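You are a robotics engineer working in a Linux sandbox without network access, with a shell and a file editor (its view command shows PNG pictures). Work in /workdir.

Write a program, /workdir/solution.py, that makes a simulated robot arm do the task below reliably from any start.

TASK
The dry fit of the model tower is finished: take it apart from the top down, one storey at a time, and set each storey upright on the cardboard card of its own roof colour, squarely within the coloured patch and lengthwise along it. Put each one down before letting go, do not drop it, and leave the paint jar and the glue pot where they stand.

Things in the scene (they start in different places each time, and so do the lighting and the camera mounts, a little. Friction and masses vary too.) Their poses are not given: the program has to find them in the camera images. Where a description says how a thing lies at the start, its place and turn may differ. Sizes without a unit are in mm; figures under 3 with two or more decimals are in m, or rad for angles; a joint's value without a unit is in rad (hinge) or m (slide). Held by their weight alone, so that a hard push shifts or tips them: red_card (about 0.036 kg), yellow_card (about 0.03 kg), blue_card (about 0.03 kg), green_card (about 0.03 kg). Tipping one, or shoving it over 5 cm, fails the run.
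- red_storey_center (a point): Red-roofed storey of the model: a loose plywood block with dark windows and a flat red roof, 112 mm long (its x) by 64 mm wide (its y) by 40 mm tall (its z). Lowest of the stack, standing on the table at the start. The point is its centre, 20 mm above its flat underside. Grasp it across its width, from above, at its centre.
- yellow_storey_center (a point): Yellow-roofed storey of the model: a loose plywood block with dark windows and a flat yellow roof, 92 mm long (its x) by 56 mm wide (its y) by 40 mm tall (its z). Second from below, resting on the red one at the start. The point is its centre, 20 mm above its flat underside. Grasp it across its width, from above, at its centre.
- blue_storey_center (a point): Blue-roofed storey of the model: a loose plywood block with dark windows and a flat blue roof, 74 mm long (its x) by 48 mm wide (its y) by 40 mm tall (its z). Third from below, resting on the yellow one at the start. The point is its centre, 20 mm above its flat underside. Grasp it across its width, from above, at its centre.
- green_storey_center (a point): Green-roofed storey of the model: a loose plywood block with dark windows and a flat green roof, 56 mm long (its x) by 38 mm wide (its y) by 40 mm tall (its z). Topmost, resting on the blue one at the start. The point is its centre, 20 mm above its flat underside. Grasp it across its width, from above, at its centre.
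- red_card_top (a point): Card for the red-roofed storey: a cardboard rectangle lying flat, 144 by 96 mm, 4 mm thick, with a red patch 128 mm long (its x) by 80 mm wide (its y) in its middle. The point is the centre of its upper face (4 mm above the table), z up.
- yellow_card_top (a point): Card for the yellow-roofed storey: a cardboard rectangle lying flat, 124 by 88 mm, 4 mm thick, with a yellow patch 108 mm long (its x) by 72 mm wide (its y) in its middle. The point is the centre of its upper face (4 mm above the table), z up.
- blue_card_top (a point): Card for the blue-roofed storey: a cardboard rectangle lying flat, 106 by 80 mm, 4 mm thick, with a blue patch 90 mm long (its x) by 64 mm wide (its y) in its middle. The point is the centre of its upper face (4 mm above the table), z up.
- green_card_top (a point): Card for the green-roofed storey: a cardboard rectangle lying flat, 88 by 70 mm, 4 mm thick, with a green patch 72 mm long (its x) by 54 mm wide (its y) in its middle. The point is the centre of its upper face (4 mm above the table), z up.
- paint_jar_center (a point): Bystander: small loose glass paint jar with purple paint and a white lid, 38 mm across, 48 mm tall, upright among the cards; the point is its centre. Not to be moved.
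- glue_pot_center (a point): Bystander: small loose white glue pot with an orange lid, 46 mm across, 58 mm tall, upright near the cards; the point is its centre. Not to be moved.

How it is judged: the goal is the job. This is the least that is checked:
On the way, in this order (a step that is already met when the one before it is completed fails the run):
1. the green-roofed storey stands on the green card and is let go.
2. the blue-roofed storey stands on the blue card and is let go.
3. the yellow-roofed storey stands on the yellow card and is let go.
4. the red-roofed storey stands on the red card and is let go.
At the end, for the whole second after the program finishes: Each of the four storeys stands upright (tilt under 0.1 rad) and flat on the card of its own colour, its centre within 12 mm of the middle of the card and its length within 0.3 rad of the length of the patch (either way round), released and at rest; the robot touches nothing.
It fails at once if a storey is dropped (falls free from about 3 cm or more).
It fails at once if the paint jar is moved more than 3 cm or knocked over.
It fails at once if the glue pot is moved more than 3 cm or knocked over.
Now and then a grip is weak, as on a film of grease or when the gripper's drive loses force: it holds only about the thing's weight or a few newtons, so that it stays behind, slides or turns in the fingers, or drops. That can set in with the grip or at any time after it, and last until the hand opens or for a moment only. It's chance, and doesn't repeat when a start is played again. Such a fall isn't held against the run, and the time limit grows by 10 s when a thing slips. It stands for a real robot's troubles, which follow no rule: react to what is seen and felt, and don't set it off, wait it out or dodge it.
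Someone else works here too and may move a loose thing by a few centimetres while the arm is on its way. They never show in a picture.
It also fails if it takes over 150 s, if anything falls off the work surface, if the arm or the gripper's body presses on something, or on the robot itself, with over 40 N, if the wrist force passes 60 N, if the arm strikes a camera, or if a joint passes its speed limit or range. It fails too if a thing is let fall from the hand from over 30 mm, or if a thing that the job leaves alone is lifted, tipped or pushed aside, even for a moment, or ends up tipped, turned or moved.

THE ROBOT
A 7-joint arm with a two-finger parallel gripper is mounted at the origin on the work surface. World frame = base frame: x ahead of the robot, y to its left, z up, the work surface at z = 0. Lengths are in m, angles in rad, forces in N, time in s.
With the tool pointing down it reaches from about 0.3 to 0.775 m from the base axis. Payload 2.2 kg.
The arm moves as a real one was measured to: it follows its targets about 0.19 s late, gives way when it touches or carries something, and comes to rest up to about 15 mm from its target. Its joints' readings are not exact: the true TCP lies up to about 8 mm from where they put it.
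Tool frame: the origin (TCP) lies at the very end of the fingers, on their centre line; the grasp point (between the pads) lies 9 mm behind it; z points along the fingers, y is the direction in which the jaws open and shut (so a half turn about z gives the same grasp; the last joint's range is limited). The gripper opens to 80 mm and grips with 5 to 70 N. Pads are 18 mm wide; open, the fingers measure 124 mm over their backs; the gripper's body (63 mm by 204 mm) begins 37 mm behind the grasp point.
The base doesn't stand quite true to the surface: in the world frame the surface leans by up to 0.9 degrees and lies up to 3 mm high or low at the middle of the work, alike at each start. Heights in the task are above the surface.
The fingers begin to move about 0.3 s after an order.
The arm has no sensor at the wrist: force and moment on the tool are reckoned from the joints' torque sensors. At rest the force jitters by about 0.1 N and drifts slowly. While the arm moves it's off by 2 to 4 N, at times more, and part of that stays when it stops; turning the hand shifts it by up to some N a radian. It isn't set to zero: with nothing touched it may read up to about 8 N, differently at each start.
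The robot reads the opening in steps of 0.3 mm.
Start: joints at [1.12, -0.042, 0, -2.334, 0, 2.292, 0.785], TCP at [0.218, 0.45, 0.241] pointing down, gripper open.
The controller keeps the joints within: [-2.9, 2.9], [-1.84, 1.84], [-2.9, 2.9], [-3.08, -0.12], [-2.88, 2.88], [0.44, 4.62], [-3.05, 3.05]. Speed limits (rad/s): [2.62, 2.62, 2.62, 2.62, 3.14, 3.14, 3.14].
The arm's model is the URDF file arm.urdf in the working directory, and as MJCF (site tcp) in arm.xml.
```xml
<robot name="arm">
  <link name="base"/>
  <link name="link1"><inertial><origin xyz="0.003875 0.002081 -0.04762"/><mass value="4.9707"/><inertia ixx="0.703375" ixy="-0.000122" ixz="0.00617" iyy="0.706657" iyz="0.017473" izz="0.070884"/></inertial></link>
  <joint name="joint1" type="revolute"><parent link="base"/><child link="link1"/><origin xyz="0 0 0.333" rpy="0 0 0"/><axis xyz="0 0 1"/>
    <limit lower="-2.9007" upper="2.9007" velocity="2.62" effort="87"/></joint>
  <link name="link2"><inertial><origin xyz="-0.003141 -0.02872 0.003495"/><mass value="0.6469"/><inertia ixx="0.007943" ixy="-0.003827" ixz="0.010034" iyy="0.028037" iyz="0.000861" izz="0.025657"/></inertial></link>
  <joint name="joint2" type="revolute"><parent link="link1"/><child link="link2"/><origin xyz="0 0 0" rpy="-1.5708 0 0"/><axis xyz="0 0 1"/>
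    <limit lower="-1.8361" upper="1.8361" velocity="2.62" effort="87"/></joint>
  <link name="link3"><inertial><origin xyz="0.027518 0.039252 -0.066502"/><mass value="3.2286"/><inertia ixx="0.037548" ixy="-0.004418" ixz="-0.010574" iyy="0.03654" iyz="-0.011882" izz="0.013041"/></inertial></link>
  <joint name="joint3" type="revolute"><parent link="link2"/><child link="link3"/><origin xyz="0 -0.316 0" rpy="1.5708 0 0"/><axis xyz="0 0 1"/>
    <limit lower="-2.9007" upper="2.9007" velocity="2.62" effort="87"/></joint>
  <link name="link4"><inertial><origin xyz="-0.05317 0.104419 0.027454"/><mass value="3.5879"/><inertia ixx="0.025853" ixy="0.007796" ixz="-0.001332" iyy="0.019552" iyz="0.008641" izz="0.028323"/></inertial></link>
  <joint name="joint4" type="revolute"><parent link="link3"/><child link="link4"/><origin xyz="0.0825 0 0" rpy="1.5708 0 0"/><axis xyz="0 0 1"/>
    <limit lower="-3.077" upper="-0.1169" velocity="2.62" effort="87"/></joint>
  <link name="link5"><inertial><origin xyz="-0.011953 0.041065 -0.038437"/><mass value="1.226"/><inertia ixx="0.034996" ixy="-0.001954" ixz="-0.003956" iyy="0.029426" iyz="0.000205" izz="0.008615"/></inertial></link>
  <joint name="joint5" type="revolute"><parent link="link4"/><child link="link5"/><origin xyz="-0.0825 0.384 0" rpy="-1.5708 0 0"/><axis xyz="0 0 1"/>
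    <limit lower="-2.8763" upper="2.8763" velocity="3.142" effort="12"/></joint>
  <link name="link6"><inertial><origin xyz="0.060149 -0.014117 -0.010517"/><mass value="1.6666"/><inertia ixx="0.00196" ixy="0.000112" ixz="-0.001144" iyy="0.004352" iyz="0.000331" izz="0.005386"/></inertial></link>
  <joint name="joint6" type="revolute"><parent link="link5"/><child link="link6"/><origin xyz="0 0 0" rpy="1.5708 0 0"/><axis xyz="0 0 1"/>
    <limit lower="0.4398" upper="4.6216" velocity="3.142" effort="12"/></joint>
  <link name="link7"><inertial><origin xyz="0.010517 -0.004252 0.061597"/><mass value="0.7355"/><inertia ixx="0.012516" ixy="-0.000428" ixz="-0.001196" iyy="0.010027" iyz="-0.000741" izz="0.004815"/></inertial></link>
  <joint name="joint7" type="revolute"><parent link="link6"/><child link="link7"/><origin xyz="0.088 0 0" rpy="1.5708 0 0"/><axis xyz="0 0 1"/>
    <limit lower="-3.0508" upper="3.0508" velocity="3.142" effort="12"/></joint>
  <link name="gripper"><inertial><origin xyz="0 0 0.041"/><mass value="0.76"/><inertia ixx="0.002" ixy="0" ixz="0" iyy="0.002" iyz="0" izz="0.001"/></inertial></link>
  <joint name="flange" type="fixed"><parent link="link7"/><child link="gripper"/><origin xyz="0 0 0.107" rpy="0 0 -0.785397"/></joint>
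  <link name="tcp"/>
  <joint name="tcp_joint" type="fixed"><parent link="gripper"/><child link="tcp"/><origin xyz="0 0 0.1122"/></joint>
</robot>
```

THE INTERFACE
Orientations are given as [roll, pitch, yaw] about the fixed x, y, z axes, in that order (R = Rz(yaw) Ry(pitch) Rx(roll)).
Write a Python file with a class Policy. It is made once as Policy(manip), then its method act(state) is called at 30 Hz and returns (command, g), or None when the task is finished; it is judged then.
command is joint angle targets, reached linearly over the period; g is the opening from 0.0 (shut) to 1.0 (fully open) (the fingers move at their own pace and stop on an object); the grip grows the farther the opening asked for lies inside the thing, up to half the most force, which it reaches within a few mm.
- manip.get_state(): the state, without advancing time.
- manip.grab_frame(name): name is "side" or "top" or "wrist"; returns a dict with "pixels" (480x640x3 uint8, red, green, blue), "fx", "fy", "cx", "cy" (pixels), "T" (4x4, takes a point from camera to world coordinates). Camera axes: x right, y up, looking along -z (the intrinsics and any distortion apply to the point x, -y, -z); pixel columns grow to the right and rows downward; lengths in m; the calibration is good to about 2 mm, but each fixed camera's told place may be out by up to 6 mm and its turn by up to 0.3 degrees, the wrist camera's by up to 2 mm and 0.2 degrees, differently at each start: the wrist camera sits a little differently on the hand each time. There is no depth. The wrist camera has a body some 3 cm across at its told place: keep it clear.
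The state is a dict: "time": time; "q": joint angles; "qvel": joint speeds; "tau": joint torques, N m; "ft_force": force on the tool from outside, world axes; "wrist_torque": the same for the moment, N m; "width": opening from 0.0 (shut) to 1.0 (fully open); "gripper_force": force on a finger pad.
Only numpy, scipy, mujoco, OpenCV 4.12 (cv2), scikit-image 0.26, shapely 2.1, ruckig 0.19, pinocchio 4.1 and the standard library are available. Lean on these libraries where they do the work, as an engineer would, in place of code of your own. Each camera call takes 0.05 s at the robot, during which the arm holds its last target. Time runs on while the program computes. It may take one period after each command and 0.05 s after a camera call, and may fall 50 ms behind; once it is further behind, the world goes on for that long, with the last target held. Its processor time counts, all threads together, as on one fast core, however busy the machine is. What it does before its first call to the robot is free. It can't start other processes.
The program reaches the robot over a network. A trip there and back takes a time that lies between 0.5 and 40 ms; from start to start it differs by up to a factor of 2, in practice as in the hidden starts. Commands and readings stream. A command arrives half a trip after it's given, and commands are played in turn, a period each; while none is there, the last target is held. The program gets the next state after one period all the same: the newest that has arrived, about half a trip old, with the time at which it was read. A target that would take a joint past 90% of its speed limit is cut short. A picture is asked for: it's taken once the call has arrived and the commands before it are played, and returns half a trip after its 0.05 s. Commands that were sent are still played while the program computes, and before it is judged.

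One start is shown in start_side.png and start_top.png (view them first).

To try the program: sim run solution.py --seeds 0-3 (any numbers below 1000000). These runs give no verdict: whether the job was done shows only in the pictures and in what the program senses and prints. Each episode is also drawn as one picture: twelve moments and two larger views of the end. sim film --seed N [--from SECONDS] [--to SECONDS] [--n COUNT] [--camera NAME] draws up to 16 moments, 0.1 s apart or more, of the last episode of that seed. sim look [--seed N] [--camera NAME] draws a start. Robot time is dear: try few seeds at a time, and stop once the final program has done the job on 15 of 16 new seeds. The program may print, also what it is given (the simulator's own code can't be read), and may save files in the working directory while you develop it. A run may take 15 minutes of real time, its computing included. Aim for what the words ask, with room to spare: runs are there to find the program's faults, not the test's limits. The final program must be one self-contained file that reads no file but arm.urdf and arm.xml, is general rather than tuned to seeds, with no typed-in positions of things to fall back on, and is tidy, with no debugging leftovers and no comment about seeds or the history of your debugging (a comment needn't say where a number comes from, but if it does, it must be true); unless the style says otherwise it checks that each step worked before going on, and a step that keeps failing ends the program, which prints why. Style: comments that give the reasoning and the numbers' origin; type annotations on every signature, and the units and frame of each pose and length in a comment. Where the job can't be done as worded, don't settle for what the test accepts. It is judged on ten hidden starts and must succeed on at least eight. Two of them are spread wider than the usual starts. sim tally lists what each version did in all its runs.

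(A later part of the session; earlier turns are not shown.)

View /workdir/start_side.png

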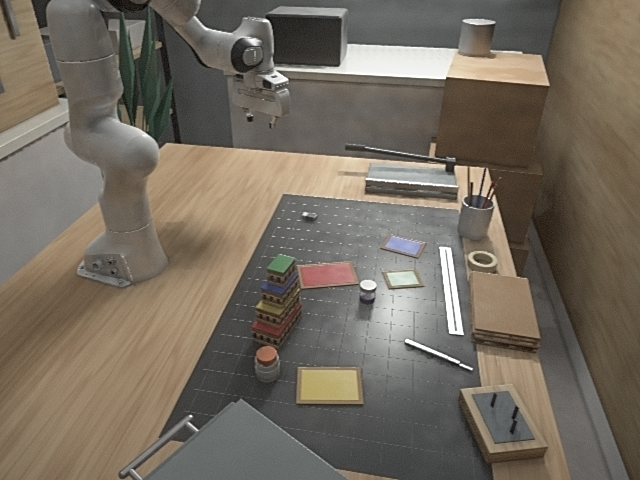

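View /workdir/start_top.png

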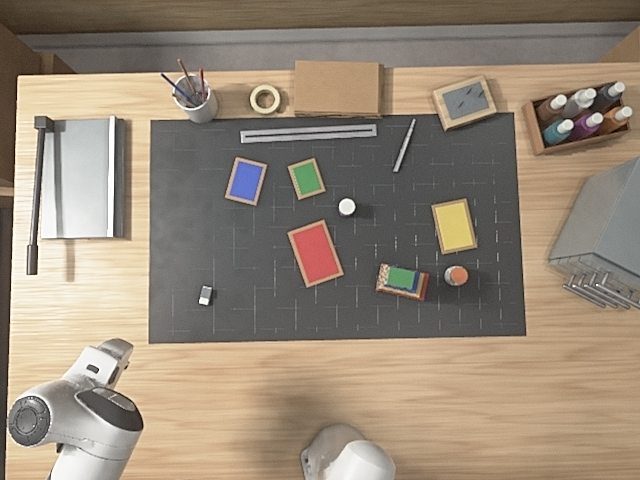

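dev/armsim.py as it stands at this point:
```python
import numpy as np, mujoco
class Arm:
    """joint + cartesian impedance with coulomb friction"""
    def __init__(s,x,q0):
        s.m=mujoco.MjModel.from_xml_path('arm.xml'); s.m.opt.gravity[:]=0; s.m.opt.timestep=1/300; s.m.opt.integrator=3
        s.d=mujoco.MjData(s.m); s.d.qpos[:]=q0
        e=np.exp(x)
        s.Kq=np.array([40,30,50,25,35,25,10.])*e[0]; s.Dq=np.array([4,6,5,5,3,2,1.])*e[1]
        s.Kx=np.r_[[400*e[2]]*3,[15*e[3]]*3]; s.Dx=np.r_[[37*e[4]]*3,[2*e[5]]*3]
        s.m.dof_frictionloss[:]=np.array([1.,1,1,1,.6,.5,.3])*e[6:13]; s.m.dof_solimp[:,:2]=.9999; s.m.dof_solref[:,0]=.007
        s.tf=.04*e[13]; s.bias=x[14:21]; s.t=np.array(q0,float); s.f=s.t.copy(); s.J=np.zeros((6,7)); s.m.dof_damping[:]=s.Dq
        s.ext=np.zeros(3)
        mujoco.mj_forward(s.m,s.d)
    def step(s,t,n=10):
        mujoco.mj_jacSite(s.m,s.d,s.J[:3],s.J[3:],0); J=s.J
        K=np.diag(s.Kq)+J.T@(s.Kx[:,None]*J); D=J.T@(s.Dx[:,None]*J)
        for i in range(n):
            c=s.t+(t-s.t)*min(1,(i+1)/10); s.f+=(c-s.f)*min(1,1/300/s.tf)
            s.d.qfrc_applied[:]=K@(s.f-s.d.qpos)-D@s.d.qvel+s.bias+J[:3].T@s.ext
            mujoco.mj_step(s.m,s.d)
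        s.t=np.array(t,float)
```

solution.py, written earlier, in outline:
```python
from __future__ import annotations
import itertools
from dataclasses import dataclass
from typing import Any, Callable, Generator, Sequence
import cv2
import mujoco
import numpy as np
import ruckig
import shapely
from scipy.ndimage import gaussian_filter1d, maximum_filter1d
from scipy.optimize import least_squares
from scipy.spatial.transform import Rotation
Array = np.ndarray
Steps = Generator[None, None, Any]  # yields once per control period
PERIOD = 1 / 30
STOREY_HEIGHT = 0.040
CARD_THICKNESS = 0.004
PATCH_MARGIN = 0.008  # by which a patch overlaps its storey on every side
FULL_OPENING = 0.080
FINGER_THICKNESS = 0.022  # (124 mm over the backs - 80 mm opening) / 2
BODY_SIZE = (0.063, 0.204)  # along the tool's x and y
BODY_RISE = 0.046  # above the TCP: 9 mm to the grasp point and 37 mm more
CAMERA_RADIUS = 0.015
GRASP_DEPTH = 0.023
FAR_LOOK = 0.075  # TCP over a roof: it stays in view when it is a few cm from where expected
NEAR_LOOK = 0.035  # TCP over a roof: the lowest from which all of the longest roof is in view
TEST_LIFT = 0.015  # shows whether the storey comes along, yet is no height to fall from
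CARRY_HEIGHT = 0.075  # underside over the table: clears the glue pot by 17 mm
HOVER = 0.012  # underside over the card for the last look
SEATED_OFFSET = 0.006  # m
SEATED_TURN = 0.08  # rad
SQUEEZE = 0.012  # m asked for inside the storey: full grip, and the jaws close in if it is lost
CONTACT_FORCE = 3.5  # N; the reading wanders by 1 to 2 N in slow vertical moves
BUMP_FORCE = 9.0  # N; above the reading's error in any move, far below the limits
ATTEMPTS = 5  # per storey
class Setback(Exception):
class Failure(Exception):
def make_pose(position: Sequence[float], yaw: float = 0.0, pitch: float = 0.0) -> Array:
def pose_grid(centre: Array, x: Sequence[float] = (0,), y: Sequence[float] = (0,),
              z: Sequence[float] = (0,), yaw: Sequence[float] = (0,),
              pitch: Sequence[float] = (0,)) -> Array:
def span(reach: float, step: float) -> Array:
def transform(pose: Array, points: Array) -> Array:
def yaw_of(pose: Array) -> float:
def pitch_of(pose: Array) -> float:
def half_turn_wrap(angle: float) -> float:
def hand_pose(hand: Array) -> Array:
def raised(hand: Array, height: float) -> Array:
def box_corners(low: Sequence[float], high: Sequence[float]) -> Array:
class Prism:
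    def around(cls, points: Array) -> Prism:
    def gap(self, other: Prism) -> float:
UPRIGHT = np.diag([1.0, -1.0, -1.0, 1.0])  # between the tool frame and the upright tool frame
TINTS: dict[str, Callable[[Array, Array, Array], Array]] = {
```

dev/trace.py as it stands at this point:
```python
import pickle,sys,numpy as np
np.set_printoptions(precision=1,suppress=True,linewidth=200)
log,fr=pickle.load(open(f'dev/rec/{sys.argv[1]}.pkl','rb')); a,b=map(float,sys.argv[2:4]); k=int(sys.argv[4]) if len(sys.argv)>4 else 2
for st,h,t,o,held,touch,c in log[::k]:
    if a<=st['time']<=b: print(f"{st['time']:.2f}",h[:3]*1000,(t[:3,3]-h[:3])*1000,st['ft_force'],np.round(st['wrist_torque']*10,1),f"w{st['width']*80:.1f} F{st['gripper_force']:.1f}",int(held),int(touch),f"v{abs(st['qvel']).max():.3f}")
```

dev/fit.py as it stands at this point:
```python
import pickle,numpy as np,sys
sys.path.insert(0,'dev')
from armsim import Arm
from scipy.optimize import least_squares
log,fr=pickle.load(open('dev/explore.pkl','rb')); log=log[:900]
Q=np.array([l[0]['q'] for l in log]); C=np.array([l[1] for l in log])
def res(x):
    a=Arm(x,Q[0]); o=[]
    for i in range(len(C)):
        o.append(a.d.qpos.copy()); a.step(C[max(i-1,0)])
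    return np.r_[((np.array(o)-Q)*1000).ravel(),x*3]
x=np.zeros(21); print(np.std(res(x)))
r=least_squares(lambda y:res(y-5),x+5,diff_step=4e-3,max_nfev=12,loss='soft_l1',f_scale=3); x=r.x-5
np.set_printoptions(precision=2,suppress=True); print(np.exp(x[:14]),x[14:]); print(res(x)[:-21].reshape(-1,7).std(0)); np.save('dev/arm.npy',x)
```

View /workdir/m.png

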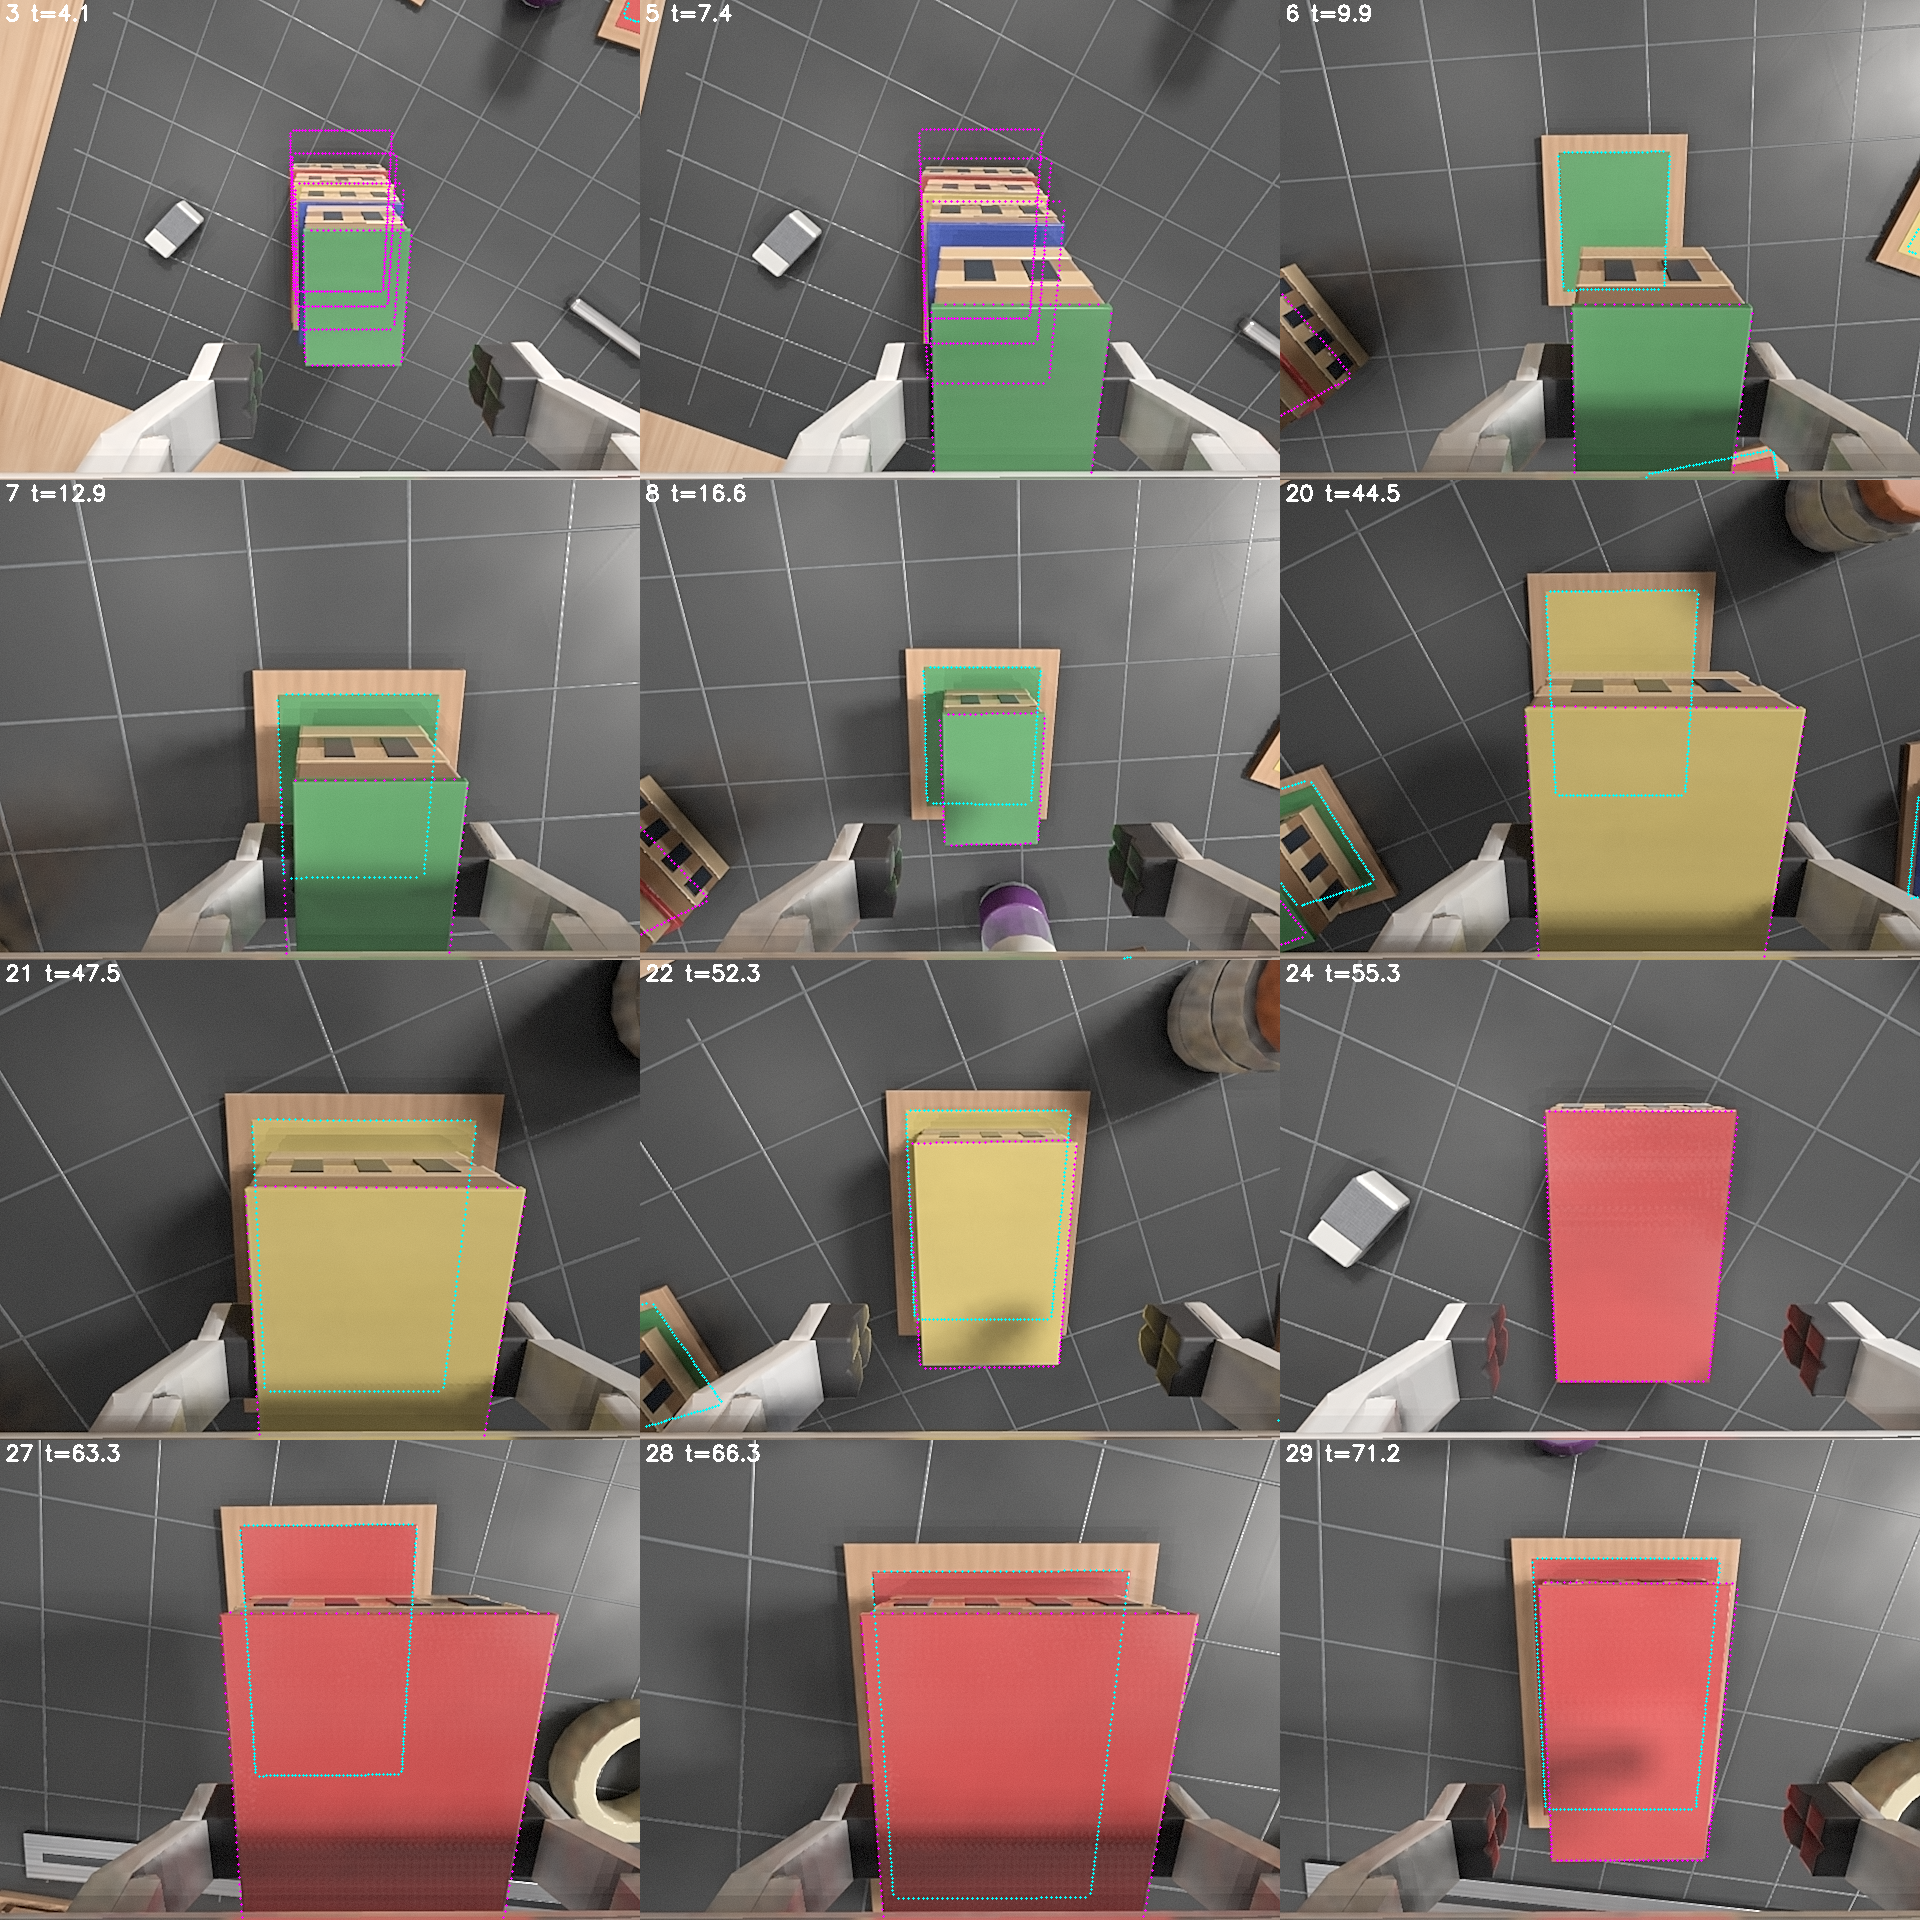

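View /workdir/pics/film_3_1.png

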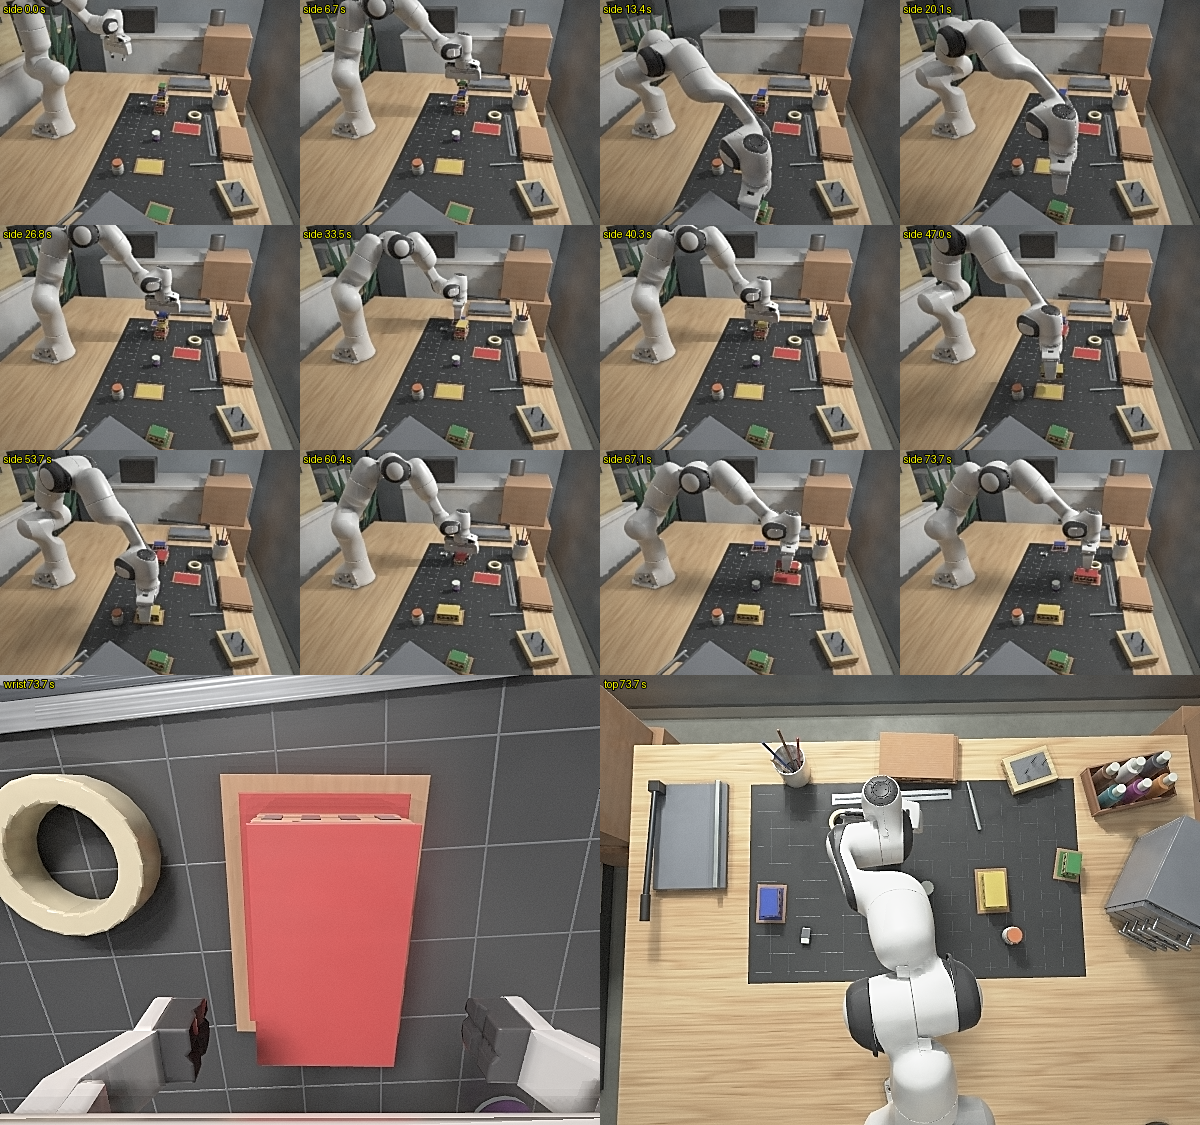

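```bash
cd /workdir; mkdir -p dev/tops; time (for s in $(seq 100 259); do p=$(sim look --seed $s --camera top | sed 's/picture: //'); mv $p dev/tops/$s.png; done); ls dev/tops | wc -l; sim tally
```

```bash
cd /workdir; cat > dev/dist.py <<'EOF'
import pickle,sys,numpy as np,cv2
sys.path.insert(0,'.')
from solution import *
np.set_printoptions(precision=3,suppress=True,linewidth=200)
S=Policy(None).storeys
# 6-dof fits of fully visible faces with a radial term
for rec,items in (('2168317',[(2,0),(3,0),(9,1),(10,1),(16,2),(17,2),(23,3),(24,3),(4,0),(11,1),(18,2),(25,3)]),('2168351',[(3,0),(10,1),(17,2),(24,3),(4,0),(11,1),(18,2),(25,3)])):
  log,fr=pickle.load(open(f'dev/rec/{rec}.pkl','rb'))
  for k1 in (0,-.02,-.04,-.06,.02):
    out=[];rs=[]
    for i,k in items:
        f=fr[i];v=View(f);tool=v.pose@np.linalg.inv(f['mount']);p=tool@fr[i+1]['grip'] if f['held'] else fr[i+1]['poses'][k][0]
        face=S[k].roof;px,n,iv,fo=v.edges(v.tint(face.colour),face,p,.001)
        c=np.array([f['cx'],f['cy']])
        def res(x):
            q=p@make_pose(x[:3],x[3],x[4]);u=(v.project(transform(q,face.rim))-c)/f['fx'];u=u*(1+k1*(u**2).sum(1,keepdims=True))*f['fx']+c
            return ((u-px)*n).sum(1)[fo]
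        r=least_squares(res,np.zeros(5),loss='cauchy',f_scale=.3,x_scale=.001);q=p@make_pose(r.x[:3],r.x[3],r.x[4])
        if yaw_of(np.linalg.inv(tool)@q)**2>1:q=q@make_pose([0,0,0],np.pi)
        out.append(pitch_of(np.linalg.inv(tool)@q));rs.append(np.median(abs(r.fun)))
    print(rec,k1,np.array(out),np.mean(rs).round(3))
EOF
python dev/dist.py
cat > dev/fit2.py <<'EOF'
import pickle,numpy as np,sys
sys.path.insert(0,'dev')
from armsim import Arm
from scipy.optimize import least_squares
log,fr=pickle.load(open(f'dev/rec/{sys.argv[1]}.pkl','rb')); log=log[:1300]
Q=np.array([l[0]['q'] for l in log]); C=np.array([l[6] for l in log]); T=np.array([l[0]['time'] for l in log])
def res(x):
    a=Arm(x,Q[0]); o=[]
    for i in range(len(C)):
        o.append(a.d.qpos.copy()); a.step(C[max(i-1,0)],10 if i==len(C)-1 else max(1,round((T[i+1]-T[i])*300)))
    return np.r_[((np.array(o)-Q)*1000).ravel(),x*3]
x=np.load('dev/arm.npy'); print(np.std(res(x)))
r=least_squares(lambda y:res(y-5),x+5,diff_step=4e-3,max_nfev=10,loss='soft_l1',f_scale=2); x=r.x-5
np.set_printoptions(precision=2,suppress=True); a=Arm(x,Q[0]); print(a.Kq,a.Dq,a.Kx,a.Dx,a.m.dof_frictionloss,a.bias,a.tf); print(res(x)[:-21].reshape(-1,7).std(0)); np.save(f'dev/arm{sys.argv[1]}.npy',x)
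EOF
OMP_NUM_THREADS=1 python dev/fit2.py 2168317 > a.txt & OMP_NUM_THREADS=1 python dev/fit2.py 2168351 > b.txt; wait; cat a.txt b.txt; rm a.txt b.txt
```

```text
160
version 1, dev/explore.py: 1 runs, on seeds 0; peak wrist force 2 N, highest fall 0 mm, largest shift of a thing to be left alone 0 mm
version 2, dev/recorded.py: 2 runs, on seeds 0-1; peak wrist force 9 N, highest fall 6 mm, largest shift of a thing to be left alone 0 mm
The program as it stands hasn't run.

real	8m50.348s
user	0m7.742s
sys	0m2.576s
```

```text
2168317 0 [0.011 0.028 0.025 0.035 0.017 0.018 0.008 0.023 0.035 0.04  0.027 0.025] 0.136
2168317 -0.02 [0.012 0.031 0.027 0.038 0.019 0.021 0.01  0.021 0.051 0.052 0.037 0.034] 0.143
2168317 -0.04 [0.013 0.034 0.028 0.042 0.021 0.025 0.013 0.025 0.071 0.067 0.048 0.044] 0.15
2168317 -0.06 [0.015 0.037 0.03  0.045 0.023 0.029 0.015 0.03  0.09  0.081 0.059 0.054] 0.159
2168317 0.02 [0.009 0.025 0.024 0.031 0.015 0.014 0.006 0.013 0.02  0.028 0.017 0.018] 0.154
2168351 0 [ 0.007  0.004 -0.006 -0.005 -0.025  0.025  0.003  0.009] 0.221
2168351 -0.02 [ 0.01   0.007 -0.002 -0.001 -0.01   0.036  0.005  0.012] 0.223
2168351 -0.04 [0.012 0.01  0.002 0.001 0.007 0.047 0.016 0.015] 0.218
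2168351 -0.06 [0.015 0.013 0.006 0.004 0.025 0.043 0.026 0.025] 0.235
2168351 0.02 [ 0.005  0.002 -0.01  -0.009 -0.039  0.015 -0.005  0.003] 0.239
3.1999752808635833
[60.02 45.02 75.03 37.51 52.52 37.51 15.01] [4.98 7.47 6.22 6.22 3.73 2.49 1.24] [379.07 379.07 379.07  23.95  23.95  23.95] [26.23 26.23 26.23  2.51  2.51  2.51] [1.15 1.37 1.03 0.82 1.21 1.14 0.45] [ 0.07  1.67  0.15 -1.18 -0.05 -0.35  0.02] 0.08826492393021054
[1.8  3.25 1.34 2.66 1.01 2.35 1.62]
4.28554709440415
[55.19 41.39 68.98 34.49 48.29 34.49 13.8 ] [4.81 7.21 6.01 6.01 3.61 2.4  1.2 ] [388.56 388.56 388.56  19.91  19.91  19.91] [26.59 26.59 26.59  2.21  2.21  2.21] [1.05 1.64 1.   0.86 1.04 0.99 0.41] [-0.19  1.75 -0.07 -1.12 -0.3  -0.22  0.02] 0.08332794722966151
[1.63 2.56 0.93 2.11 1.02 3.18 1.37]
```

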